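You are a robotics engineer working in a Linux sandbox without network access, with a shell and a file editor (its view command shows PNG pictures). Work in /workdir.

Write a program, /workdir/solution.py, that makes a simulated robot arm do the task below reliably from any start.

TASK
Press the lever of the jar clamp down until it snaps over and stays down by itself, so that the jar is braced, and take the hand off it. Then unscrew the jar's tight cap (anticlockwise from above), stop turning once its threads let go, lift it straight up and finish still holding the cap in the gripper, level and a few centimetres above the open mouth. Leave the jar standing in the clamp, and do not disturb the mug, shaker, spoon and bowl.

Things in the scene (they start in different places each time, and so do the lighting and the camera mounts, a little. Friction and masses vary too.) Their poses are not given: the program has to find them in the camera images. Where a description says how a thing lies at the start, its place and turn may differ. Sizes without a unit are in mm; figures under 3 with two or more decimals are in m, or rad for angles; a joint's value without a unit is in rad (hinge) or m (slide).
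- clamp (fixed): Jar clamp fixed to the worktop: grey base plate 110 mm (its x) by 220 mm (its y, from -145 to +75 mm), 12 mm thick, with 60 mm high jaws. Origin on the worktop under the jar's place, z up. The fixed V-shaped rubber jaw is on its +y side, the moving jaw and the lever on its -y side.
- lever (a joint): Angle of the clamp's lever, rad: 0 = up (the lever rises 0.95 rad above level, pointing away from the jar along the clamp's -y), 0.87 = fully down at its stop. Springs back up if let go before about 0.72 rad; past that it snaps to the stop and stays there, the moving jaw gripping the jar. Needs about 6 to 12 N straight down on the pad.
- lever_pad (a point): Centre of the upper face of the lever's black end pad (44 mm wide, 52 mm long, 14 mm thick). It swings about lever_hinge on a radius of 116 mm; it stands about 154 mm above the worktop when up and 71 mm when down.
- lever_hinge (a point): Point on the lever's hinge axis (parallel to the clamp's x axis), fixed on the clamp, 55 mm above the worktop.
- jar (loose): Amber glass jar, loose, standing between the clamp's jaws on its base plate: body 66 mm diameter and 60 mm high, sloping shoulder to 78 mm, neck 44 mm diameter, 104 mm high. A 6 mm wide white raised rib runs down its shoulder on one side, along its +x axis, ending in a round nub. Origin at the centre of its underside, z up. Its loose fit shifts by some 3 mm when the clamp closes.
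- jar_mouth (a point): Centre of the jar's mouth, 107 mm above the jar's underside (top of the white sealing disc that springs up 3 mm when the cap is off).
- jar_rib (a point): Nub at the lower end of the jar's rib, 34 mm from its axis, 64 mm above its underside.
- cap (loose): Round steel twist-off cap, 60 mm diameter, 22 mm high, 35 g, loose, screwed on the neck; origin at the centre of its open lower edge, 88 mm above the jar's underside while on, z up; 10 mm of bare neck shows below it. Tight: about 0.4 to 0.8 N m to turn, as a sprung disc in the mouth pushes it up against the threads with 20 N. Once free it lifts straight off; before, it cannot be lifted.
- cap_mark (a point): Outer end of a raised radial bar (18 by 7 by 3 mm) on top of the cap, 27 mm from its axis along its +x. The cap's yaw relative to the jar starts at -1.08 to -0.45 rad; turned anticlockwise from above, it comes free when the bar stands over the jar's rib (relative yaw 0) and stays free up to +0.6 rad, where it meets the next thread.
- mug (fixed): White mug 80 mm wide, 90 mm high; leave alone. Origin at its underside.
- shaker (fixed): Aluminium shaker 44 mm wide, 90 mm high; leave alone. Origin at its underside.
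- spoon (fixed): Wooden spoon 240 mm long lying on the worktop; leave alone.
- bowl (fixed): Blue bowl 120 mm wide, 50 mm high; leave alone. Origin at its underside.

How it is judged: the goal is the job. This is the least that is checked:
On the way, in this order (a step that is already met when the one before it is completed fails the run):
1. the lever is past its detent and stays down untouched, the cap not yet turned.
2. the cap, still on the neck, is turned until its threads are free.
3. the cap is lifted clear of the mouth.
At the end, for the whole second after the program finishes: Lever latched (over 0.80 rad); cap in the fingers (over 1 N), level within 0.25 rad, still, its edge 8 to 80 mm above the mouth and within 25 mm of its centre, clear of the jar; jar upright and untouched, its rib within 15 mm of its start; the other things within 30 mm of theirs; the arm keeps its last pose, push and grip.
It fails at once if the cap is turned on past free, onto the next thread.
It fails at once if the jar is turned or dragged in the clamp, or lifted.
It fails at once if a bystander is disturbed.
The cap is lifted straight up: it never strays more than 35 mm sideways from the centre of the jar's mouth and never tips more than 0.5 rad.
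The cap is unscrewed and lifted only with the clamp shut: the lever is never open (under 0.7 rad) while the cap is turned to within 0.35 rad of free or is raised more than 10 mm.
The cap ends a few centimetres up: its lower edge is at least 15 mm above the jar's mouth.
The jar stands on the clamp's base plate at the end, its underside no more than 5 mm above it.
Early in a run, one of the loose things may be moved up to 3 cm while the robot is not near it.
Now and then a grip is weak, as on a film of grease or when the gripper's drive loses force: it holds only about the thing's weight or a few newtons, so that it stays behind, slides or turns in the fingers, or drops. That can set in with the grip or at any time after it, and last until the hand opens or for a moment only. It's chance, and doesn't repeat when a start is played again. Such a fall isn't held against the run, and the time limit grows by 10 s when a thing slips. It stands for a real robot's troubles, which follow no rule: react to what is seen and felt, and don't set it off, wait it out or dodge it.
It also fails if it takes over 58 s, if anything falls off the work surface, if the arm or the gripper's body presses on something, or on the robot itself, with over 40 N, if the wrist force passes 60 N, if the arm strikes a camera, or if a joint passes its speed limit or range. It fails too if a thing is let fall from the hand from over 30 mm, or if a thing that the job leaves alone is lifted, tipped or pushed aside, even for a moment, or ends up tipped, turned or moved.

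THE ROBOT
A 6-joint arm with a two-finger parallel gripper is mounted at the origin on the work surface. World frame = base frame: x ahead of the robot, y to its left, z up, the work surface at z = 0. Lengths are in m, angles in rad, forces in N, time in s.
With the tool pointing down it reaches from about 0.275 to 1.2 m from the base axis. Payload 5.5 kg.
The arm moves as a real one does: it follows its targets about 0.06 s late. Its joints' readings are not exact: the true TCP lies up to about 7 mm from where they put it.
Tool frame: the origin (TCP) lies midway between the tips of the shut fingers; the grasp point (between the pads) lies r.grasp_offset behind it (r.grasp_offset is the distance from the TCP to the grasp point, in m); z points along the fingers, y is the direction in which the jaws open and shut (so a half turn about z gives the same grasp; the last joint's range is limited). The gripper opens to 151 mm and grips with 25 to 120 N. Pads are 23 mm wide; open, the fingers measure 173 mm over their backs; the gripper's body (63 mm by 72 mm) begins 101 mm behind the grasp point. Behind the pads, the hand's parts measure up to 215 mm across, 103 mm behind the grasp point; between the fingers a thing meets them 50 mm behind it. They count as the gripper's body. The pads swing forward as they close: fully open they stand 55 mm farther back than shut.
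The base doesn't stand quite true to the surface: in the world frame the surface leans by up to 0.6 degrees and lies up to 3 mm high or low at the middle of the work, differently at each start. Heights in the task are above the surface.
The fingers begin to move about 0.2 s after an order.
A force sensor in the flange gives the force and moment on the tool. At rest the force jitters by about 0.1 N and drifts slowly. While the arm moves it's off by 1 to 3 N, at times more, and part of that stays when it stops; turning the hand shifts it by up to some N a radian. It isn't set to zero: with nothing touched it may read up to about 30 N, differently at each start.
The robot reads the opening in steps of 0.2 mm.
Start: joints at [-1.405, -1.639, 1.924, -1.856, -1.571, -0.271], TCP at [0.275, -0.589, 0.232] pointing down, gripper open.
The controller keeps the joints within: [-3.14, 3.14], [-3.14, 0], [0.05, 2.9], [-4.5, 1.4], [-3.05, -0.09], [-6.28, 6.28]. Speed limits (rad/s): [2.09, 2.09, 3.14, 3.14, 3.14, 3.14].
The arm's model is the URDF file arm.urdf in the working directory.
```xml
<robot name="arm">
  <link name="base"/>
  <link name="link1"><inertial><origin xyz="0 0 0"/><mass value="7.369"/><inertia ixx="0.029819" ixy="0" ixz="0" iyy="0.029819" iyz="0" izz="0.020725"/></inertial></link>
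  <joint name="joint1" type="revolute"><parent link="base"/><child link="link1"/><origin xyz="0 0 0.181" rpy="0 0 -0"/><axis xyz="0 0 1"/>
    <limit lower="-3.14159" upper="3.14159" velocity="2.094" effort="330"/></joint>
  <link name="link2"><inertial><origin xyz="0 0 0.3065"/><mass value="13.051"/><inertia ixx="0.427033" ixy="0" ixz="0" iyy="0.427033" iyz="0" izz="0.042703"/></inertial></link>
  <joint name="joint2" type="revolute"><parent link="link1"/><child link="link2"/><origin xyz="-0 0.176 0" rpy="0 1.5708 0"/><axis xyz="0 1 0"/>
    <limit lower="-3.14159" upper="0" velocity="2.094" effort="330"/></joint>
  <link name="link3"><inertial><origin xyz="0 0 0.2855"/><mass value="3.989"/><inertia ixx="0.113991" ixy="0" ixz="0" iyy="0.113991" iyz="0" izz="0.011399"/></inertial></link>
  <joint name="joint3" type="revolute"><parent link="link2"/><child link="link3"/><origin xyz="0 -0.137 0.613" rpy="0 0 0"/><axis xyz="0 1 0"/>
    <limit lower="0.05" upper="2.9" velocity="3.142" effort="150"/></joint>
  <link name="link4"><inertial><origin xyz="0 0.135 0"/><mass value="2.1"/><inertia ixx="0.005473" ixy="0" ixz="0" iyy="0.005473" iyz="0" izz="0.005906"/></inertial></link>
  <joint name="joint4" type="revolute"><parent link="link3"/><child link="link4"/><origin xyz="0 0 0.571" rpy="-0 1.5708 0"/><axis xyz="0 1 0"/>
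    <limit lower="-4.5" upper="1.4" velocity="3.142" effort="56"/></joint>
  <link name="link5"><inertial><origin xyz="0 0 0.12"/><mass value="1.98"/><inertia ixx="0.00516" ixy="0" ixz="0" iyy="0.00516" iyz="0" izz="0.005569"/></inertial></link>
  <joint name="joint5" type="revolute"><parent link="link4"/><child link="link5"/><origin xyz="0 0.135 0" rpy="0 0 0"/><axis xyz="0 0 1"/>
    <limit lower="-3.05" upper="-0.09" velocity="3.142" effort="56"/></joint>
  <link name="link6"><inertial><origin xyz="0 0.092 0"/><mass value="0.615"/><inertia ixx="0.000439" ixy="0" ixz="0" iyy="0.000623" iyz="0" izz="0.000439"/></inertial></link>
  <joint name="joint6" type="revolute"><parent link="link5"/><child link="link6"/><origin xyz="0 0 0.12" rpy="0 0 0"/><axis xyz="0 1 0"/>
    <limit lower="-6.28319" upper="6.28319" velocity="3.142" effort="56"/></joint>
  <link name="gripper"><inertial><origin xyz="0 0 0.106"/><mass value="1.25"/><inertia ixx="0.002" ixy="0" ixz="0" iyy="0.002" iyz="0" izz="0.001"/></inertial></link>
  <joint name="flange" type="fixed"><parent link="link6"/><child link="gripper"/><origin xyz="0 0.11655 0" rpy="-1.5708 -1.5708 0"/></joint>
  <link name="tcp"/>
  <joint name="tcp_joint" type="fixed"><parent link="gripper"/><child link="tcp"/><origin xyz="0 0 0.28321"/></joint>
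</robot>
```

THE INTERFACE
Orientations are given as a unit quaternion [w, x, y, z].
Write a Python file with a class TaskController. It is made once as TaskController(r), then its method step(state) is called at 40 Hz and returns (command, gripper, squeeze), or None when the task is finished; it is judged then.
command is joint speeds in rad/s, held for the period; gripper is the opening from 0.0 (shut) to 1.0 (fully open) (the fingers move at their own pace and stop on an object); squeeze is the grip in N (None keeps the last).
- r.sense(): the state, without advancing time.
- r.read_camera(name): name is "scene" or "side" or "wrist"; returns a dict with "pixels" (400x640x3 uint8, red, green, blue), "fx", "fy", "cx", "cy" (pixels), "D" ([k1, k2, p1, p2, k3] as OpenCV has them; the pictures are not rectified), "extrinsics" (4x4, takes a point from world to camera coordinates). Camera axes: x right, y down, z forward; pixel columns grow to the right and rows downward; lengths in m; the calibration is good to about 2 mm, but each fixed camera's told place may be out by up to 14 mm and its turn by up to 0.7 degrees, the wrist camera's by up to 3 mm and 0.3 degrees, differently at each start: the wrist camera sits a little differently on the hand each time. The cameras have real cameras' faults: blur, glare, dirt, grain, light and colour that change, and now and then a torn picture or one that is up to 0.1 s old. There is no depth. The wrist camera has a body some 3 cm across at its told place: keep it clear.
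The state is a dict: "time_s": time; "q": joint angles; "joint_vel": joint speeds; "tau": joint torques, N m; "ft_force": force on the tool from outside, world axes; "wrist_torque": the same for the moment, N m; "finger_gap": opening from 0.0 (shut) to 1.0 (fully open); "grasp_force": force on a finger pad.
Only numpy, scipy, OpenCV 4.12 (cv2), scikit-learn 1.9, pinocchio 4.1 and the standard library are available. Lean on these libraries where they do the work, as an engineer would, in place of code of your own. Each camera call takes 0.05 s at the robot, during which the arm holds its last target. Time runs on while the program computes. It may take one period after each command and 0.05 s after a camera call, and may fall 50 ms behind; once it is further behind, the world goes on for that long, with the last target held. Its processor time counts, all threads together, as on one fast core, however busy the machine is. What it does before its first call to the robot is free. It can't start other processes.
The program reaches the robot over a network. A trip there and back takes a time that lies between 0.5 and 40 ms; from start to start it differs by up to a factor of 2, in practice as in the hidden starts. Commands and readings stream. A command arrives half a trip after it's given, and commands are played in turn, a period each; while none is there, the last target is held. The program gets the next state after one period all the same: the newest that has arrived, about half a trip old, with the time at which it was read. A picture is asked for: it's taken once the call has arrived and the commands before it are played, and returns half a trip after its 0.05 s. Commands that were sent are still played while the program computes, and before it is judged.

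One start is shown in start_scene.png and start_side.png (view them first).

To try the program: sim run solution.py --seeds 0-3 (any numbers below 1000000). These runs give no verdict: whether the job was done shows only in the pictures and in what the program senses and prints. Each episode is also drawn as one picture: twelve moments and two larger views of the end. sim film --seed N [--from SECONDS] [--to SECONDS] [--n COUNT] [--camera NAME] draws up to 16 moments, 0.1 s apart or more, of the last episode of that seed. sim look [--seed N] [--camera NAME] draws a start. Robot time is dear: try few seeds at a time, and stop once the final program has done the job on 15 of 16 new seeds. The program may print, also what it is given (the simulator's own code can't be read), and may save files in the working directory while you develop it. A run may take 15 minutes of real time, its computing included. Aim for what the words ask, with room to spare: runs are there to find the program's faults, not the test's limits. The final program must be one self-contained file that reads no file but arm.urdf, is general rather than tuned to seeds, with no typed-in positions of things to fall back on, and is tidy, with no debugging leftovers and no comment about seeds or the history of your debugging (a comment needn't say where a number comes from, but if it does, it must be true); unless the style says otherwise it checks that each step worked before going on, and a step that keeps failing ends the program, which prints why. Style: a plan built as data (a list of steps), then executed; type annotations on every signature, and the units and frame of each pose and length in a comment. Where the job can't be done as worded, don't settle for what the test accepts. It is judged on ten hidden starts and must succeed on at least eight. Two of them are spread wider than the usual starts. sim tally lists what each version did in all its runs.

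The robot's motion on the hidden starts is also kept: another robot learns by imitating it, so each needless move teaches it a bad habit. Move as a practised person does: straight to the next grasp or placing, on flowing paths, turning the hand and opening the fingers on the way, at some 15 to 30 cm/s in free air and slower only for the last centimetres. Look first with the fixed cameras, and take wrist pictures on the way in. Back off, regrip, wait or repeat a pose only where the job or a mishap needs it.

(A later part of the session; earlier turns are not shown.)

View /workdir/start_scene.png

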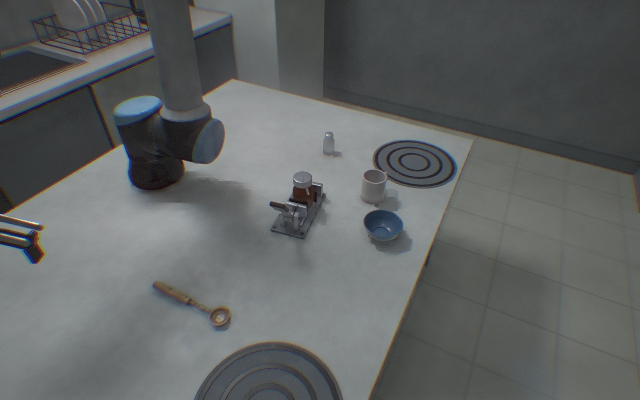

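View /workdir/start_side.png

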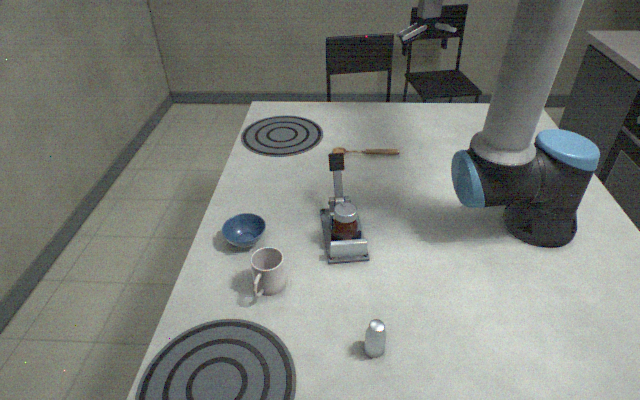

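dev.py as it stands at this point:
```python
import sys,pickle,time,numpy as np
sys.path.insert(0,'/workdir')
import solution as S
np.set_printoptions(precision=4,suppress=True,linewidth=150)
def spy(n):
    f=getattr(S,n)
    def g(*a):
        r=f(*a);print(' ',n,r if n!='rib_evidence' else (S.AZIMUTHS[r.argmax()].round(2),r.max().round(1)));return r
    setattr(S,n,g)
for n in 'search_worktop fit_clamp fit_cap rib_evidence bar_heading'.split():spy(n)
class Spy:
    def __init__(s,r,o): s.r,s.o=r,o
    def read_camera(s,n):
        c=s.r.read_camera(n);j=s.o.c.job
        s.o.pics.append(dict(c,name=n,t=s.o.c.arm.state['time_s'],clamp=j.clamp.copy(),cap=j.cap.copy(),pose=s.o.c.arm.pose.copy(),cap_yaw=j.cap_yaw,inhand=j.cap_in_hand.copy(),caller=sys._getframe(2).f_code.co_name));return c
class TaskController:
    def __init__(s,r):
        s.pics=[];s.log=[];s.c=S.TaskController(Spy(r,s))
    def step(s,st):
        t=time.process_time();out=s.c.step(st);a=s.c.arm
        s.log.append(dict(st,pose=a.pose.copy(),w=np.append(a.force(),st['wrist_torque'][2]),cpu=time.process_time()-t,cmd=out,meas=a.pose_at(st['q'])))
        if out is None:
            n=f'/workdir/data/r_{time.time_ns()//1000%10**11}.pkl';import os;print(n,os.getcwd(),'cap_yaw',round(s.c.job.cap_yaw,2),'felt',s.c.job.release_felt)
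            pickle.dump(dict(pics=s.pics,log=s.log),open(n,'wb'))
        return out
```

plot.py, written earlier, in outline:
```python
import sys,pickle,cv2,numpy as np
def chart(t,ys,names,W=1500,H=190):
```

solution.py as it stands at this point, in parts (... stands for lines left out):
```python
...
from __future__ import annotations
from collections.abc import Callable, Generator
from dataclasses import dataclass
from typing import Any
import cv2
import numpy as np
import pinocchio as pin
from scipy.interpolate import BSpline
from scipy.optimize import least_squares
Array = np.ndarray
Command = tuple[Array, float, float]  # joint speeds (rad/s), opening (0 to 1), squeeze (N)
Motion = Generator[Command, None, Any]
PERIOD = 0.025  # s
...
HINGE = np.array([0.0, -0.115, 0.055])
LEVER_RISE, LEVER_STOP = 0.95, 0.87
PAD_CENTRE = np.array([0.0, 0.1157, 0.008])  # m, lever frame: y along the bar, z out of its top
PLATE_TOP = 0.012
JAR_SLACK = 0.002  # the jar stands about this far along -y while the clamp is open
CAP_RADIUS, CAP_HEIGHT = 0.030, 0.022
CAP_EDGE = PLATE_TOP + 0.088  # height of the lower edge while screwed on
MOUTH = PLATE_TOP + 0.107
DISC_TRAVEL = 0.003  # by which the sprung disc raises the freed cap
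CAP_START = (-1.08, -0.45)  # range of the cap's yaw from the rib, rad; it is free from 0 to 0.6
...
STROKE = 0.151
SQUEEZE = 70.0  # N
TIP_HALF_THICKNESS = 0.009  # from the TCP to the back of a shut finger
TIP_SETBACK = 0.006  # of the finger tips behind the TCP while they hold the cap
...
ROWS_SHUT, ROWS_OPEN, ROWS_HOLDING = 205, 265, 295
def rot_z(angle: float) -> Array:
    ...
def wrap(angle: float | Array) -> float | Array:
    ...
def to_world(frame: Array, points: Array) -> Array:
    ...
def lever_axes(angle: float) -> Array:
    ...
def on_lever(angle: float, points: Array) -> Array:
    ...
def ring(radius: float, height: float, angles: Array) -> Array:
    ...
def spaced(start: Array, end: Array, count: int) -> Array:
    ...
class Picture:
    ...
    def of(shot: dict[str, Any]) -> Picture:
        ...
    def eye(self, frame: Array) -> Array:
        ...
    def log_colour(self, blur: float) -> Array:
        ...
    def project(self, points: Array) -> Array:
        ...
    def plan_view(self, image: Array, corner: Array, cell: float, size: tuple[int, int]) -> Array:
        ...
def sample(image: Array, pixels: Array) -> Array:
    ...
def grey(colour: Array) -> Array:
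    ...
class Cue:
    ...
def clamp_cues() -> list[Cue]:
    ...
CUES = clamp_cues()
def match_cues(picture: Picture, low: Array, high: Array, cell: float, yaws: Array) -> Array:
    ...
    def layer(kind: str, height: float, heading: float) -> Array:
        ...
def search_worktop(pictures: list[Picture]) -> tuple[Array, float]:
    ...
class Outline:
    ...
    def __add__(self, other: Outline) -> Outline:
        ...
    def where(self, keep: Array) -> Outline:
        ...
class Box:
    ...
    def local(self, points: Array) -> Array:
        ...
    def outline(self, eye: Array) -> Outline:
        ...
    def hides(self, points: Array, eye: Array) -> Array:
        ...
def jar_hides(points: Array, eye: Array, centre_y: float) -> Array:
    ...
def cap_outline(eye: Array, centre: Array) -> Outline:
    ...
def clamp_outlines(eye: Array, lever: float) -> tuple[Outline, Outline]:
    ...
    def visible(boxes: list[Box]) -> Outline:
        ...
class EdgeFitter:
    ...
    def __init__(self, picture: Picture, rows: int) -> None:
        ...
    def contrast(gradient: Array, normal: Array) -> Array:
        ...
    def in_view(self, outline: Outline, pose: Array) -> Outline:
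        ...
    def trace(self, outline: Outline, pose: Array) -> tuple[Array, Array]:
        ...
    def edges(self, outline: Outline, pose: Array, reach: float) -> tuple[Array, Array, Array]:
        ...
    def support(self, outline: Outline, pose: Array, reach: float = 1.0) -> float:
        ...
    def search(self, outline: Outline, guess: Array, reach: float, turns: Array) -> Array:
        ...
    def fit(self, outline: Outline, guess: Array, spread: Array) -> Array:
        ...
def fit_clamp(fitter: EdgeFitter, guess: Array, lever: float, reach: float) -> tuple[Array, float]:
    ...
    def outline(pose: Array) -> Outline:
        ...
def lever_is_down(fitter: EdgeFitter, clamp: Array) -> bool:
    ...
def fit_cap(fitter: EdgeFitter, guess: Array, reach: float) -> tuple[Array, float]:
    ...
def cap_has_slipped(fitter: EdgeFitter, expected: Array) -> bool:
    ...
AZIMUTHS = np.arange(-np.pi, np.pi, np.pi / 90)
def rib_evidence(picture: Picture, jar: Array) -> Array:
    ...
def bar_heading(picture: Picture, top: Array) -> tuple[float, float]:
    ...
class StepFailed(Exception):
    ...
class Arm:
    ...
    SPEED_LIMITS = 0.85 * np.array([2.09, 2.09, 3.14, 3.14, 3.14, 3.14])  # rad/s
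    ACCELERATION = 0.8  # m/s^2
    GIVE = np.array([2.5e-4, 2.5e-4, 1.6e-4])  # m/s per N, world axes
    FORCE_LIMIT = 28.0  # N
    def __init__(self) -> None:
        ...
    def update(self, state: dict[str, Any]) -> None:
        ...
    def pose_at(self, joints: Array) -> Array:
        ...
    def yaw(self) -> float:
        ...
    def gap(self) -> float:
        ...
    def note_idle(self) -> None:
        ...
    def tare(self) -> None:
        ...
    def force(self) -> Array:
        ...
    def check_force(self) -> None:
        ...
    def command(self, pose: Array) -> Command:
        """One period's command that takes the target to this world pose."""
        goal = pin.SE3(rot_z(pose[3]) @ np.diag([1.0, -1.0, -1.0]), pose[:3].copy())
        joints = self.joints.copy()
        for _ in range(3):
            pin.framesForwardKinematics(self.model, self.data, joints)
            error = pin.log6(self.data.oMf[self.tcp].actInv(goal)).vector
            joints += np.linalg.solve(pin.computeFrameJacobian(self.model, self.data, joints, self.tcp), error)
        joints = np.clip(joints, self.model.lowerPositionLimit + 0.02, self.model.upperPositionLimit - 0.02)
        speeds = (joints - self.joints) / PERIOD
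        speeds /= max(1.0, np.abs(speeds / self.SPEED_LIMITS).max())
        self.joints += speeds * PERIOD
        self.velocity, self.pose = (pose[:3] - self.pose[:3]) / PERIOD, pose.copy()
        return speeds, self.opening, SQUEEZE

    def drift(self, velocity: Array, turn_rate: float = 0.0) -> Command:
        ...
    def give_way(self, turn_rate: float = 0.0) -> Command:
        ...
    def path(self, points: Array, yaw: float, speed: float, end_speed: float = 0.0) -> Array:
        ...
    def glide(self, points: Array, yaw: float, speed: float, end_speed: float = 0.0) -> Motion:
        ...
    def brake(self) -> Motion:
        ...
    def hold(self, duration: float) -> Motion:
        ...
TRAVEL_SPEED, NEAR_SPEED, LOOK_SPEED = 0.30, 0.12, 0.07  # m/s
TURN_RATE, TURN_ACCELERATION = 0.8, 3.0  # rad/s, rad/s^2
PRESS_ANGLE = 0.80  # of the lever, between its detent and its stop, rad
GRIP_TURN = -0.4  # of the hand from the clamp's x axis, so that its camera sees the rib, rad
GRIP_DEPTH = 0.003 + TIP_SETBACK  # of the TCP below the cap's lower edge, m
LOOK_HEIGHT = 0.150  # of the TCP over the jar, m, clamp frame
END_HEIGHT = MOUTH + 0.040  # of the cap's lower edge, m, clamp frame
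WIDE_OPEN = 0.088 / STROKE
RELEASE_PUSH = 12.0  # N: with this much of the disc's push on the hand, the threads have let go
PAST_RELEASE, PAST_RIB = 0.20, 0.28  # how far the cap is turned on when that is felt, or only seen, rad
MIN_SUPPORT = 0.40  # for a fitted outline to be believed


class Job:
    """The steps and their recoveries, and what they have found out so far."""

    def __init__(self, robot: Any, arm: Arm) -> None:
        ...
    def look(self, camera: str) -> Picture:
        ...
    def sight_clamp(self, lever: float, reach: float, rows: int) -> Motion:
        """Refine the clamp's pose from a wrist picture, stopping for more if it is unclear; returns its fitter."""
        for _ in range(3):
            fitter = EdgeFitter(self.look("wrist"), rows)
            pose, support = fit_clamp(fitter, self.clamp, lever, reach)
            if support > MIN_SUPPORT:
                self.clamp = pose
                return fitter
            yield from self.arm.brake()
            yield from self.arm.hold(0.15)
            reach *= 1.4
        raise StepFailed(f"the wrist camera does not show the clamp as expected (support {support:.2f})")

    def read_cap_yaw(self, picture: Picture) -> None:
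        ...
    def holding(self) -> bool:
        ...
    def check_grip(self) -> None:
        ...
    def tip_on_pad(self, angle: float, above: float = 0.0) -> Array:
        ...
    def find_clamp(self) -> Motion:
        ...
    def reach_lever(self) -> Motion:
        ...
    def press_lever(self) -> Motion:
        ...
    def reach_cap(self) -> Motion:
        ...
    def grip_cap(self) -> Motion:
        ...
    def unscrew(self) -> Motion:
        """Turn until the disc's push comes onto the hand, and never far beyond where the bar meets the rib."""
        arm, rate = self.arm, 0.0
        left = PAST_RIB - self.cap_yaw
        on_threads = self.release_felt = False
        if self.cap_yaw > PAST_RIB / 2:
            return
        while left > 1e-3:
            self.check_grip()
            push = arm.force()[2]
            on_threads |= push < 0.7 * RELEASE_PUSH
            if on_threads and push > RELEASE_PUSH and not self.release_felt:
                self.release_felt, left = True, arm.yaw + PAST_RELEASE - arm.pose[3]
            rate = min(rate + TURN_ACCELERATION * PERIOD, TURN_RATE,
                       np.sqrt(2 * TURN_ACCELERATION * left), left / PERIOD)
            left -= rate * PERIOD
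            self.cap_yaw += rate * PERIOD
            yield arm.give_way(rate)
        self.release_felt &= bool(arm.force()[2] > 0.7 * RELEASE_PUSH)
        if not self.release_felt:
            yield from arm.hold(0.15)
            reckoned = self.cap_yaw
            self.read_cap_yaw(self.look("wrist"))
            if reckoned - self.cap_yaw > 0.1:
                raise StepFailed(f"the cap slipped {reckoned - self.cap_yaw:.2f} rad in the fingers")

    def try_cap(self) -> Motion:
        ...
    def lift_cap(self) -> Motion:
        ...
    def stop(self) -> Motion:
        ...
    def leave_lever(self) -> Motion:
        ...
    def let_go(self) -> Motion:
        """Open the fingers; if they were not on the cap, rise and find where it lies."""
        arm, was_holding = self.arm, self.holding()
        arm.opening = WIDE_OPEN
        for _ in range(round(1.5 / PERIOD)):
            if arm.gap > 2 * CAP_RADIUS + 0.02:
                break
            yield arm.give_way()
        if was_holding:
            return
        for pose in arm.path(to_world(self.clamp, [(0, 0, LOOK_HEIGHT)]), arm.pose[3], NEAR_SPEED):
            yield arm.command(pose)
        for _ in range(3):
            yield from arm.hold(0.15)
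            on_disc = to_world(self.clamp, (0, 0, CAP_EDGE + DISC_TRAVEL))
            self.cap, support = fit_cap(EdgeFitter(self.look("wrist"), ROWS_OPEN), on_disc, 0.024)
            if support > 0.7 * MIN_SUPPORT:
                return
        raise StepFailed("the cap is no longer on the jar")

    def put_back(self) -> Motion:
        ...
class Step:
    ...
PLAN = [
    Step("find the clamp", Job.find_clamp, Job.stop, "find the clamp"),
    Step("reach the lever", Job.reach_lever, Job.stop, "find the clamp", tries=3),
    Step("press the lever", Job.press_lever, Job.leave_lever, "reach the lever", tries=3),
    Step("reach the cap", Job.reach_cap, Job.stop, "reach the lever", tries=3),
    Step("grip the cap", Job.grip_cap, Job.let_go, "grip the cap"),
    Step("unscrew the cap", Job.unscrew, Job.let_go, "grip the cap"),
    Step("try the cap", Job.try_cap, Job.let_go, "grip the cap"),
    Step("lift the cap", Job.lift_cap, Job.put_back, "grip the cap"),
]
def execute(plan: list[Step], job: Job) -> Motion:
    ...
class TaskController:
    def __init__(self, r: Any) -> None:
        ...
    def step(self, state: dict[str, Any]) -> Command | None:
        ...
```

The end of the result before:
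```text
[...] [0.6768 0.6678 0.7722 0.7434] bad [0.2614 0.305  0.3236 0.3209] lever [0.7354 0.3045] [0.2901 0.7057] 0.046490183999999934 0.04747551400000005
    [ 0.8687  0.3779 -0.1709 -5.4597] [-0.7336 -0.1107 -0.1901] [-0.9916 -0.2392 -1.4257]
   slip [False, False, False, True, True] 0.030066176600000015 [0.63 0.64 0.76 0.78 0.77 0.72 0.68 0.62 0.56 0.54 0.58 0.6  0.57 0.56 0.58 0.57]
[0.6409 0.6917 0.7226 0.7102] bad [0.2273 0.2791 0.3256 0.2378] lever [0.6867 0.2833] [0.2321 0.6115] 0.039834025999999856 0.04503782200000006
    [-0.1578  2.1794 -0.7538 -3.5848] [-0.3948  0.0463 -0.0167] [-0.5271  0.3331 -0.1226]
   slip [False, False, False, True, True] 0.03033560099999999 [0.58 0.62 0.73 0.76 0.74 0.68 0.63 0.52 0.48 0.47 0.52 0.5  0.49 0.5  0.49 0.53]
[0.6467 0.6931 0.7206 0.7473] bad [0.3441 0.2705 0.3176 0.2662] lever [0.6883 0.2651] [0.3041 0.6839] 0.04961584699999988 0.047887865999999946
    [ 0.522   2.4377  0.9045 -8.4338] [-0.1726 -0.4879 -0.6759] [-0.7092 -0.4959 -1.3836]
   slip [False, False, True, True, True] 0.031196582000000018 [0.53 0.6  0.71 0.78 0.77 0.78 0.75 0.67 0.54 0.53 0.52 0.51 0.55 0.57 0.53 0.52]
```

```bash
cd /workdir; python - <<'E'
s=open('solution.py').read()
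def rep(a,b):
    global s
    assert s.count(a)==1,a
    s=s.replace(a,b)
rep('''        for _ in range(3):
            fitter = EdgeFitter(self.look("wrist"), rows)''','''        for needed in CLAMP_SUPPORT:
            fitter = EdgeFitter(self.look("wrist"), rows)''')
rep("if support > MIN_SUPPORT:","if support > needed:")
rep("0.7 * MIN_SUPPORT","CAP_SUPPORT")
rep("MIN_SUPPORT = 0.40  # for a fitted outline to be believed","CLAMP_SUPPORT = (0.44, 0.38, 0.33)  # for the clamp's outline to be believed, at each picture of one view\nCAP_SUPPORT = 0.33")
rep("True, arm.yaw + PAST_RELEASE - arm.pose[3]","True, max(arm.yaw + PAST_RELEASE - arm.pose[3], 0.05)")
open('solution.py','w').write(s)
E
mkdir -p old; mv data/r_* old/; sim run dev.py --seeds 4-9
cat > sheet.py <<'E'
from plot import *
import glob
def sheet(fs):
    ims=[];W=[]
    for f in fs:
        d=pickle.load(open(f,'rb'));L=[l for l in d['log'] if l['time_s']>d['pics'][2]['t']+.05];g=lambda k:np.array([l[k] for l in L]);t=g('time_s');w=g('w');m=g('meas')
        ims.append(np.vstack([chart(t,w[:,:3].T,['fx','fy','fz '+f],W=950,H=200),chart(t,[g('finger_gap')*151,g('grasp_force'),m[:,2]*500,(m[:,3]-m[0,3])*40],['gap','grip','z','yaw'],W=950,H=130)]))
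        P=d['pics'];W.append(np.hstack([p['pixels'][40:320,a:b,::-1] for p,(a,b) in zip((P[2],P[3],P[4],P[-1]),((100,440),(260,480),(260,480),(260,460)))]))
    if len(ims)%2: ims.append(ims[0]*0);W.append(W[0]*0)
    cv2.imwrite('m.png',np.vstack([np.hstack(ims[i:i+2]) for i in range(0,len(ims),2)]))
    cv2.imwrite('w.png',np.vstack([np.hstack(W[i:i+2]) for i in range(0,len(W),2)]))
if __name__=='__main__': sheet(sorted(glob.glob('data/r_*'))[-int(sys.argv[1]):])
E
python sheet.py 6
```

View /workdir/m.png

View /workdir/w.png

```text
seed 4: ran (9.77 s, 0.16 s of it while the program computed)
  peaks (forces smoothed over 0.04 s; joint_speed as a share of its limit): {'wrist_N': 19.62, 'joint_speed': 0.3}
  printed:
      search_worktop (array([0.5675, 0.055 , 0.    , 0.0873]), 4.608402252197266)
      fit_clamp (array([ 0.5779,  0.0428, -0.0016,  0.059 ]), 0.6549080894605257)
      fit_clamp (array([ 0.5769,  0.0428, -0.0037,  0.0596]), 0.6302400163278987)
      fit_cap (array([0.5779, 0.0436, 0.0963]), 0.647862691373248)
      rib_evidence (np.float64(-0.45), np.float64(2.5))
      fit_cap (array([0.5776, 0.0436, 0.0965]), 0.6580676993225599)
      rib_evidence (np.float64(-0.45), np.float64(2.3))
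      bar_heading (1.9547687622336491, 331.97979736328125)
    Done: the lever is down and the cap is held above the mouth.
    /workdir/data/r_22431919558.pkl /workdir cap_yaw 0.2 felt True
seed 5: ran (10.17 s, 0.15 s of it while the program computed)
  peaks (forces smoothed over 0.04 s; joint_speed as a share of its limit): {'wrist_N': 21.58, 'joint_speed': 0.33}
  printed:
      search_worktop (array([ 0.575 ,  0.145 ,  0.    , -0.2618]), 4.435148239135742)
      fit_clamp (array([ 0.5774,  0.1381, -0.0043, -0.2976]), 0.6789340569349234)
      fit_clamp (array([ 0.5764,  0.138 , -0.0024, -0.3002]), 0.6926038792171044)
      fit_cap (array([0.5762, 0.1378, 0.0973]), 0.7543340771838556)
      rib_evidence (np.float64(-0.63), np.float64(3.2))
      fit_cap (array([0.5753, 0.138 , 0.0958]), 0.7316147034696818)
      rib_evidence (np.float64(-0.63), np.float64(3.2))
      bar_heading (1.2740903539558606, 100.7391586303711)
    Done: the lever is down and the cap is held above the mouth.
    /workdir/data/r_22429632589.pkl /workdir cap_yaw 0.21 felt True
seed 6: ran (9.51 s, 0.14 s of it while the program computed)
  peaks (forces smoothed over 0.04 s; joint_speed as a share of its limit): {'wrist_N': 22.33, 'joint_speed': 0.28}
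  printed:
      search_worktop (array([0.49  , 0.0825, 0.    , 0.4363]), 4.655673027038574)
      fit_clamp (array([0.4927, 0.0677, 0.0015, 0.4312]), 0.5792084745224585)
      fit_clamp (array([0.4929, 0.0687, 0.0003, 0.4205]), 0.6214802204606181)
      fit_cap (array([0.4935, 0.0686, 0.1002]), 0.6370099196052111)
      rib_evidence (np.float64(-0.21), np.float64(3.2))
      fit_cap (array([0.493 , 0.0682, 0.1   ]), 0.6759290279354742)
      rib_evidence (np.float64(-0.21), np.float64(3.2))
      bar_heading (2.792526803190927, 119.97196960449219)
    Done: the lever is down and the cap is held above the mouth.
    /workdir/data/r_22429717436.pkl /workdir cap_yaw 0.22 felt True
seed 7: ran (10.04 s, 0.15 s of it while the program computed)
  peaks (forces smoothed over 0.04 s; joint_speed as a share of its limit): {'wrist_N': 20.08, 'joint_speed': 0.32}
  printed:
      search_worktop (array([ 0.595 ,  0.1175,  0.    , -0.3491]), 3.9857723712921143)
      fit_clamp (array([ 0.5979,  0.1019,  0.0007, -0.3156]), 0.6912426749510747)
      fit_clamp (array([ 0.5992,  0.1016,  0.0008, -0.3179]), 0.6785921051308917)
      fit_cap (array([0.5988, 0.1017, 0.1006]), 0.7542590378472973)
      rib_evidence (np.float64(0.45), np.float64(3.2))
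      fit_cap (array([0.5979, 0.1017, 0.0991]), 0.769043357516409)
      rib_evidence (np.float64(0.45), np.float64(3.2))
      bar_heading (2.3736477827122884, 84.87406158447266)
    Done: the lever is down and the cap is held above the mouth.
    /workdir/data/r_22430529148.pkl /workdir cap_yaw 0.21 felt True
seed 8: ran (9.97 s, 0.1 s of it while the program computed)
  peaks (forces smoothed over 0.04 s; joint_speed as a share of its limit): {'wrist_N': 20.22, 'joint_speed': 0.37}
  printed:
      search_worktop (array([ 0.4475,  0.1375,  0.    , -0.    ]), 4.756597995758057)
      fit_clamp (array([ 0.4391,  0.154 , -0.0001, -0.0275]), 0.6762684278172284)
      fit_clamp (array([ 0.439 ,  0.1554, -0.0006, -0.0304]), 0.6591026525944814)
      fit_cap (array([0.4391, 0.1559, 0.0992]), 0.7515673782197857)
      rib_evidence (np.float64(-0.21), np.float64(3.2))
      fit_cap (array([0.4388, 0.1561, 0.0989]), 0.7477105844645604)
      rib_evidence (np.float64(-0.21), np.float64(3.2))
      bar_heading (2.007128639793479, 12.919548034667969)
    Done: the lever is down and the cap is held above the mouth.
    /workdir/data/r_22442753519.pkl /workdir cap_yaw 0.22 felt True
seed 9: ran (10.13 s, 0.11 s of it while the program computed)
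  peaks (forces smoothed over 0.04 s; joint_speed as a share of its limit): {'wrist_N': 19.7, 'joint_speed': 0.29}
  printed:
      search_worktop (array([ 0.66  ,  0.01  ,  0.    , -0.0873]), 4.457159042358398)
      fit_clamp (array([ 0.6612, -0.0222, -0.0038, -0.1323]), 0.5626720806293655)
      fit_clamp (array([ 0.6604, -0.0216, -0.0033, -0.1355]), 0.6303081578113056)
      fit_cap (array([ 0.6607, -0.0208,  0.0965]), 0.7453723081260348)
      rib_evidence (np.float64(0.59), np.float64(3.2))
      fit_cap (array([ 0.66  , -0.0206,  0.0963]), 0.7127639650327758)
      rib_evidence (np.float64(0.56), np.float64(3.1))
      bar_heading (2.548180707911721, 626.80517578125)
    Done: the lever is down and the cap is held above the mouth.
    /workdir/data/r_22443912432.pkl /workdir cap_yaw 0.22 felt True
seed 4 drawn, picture: /workdir/pics/film_23_4.png
seed 5 drawn, picture: /workdir/pics/film_23_5.png
seed 6 drawn, picture: /workdir/pics/film_23_6.png
seed 7 drawn, picture: /workdir/pics/film_23_7.png
seed 8 drawn, picture: /workdir/pics/film_23_8.png
seed 9 drawn, picture: /workdir/pics/film_23_9.png
6 run
```

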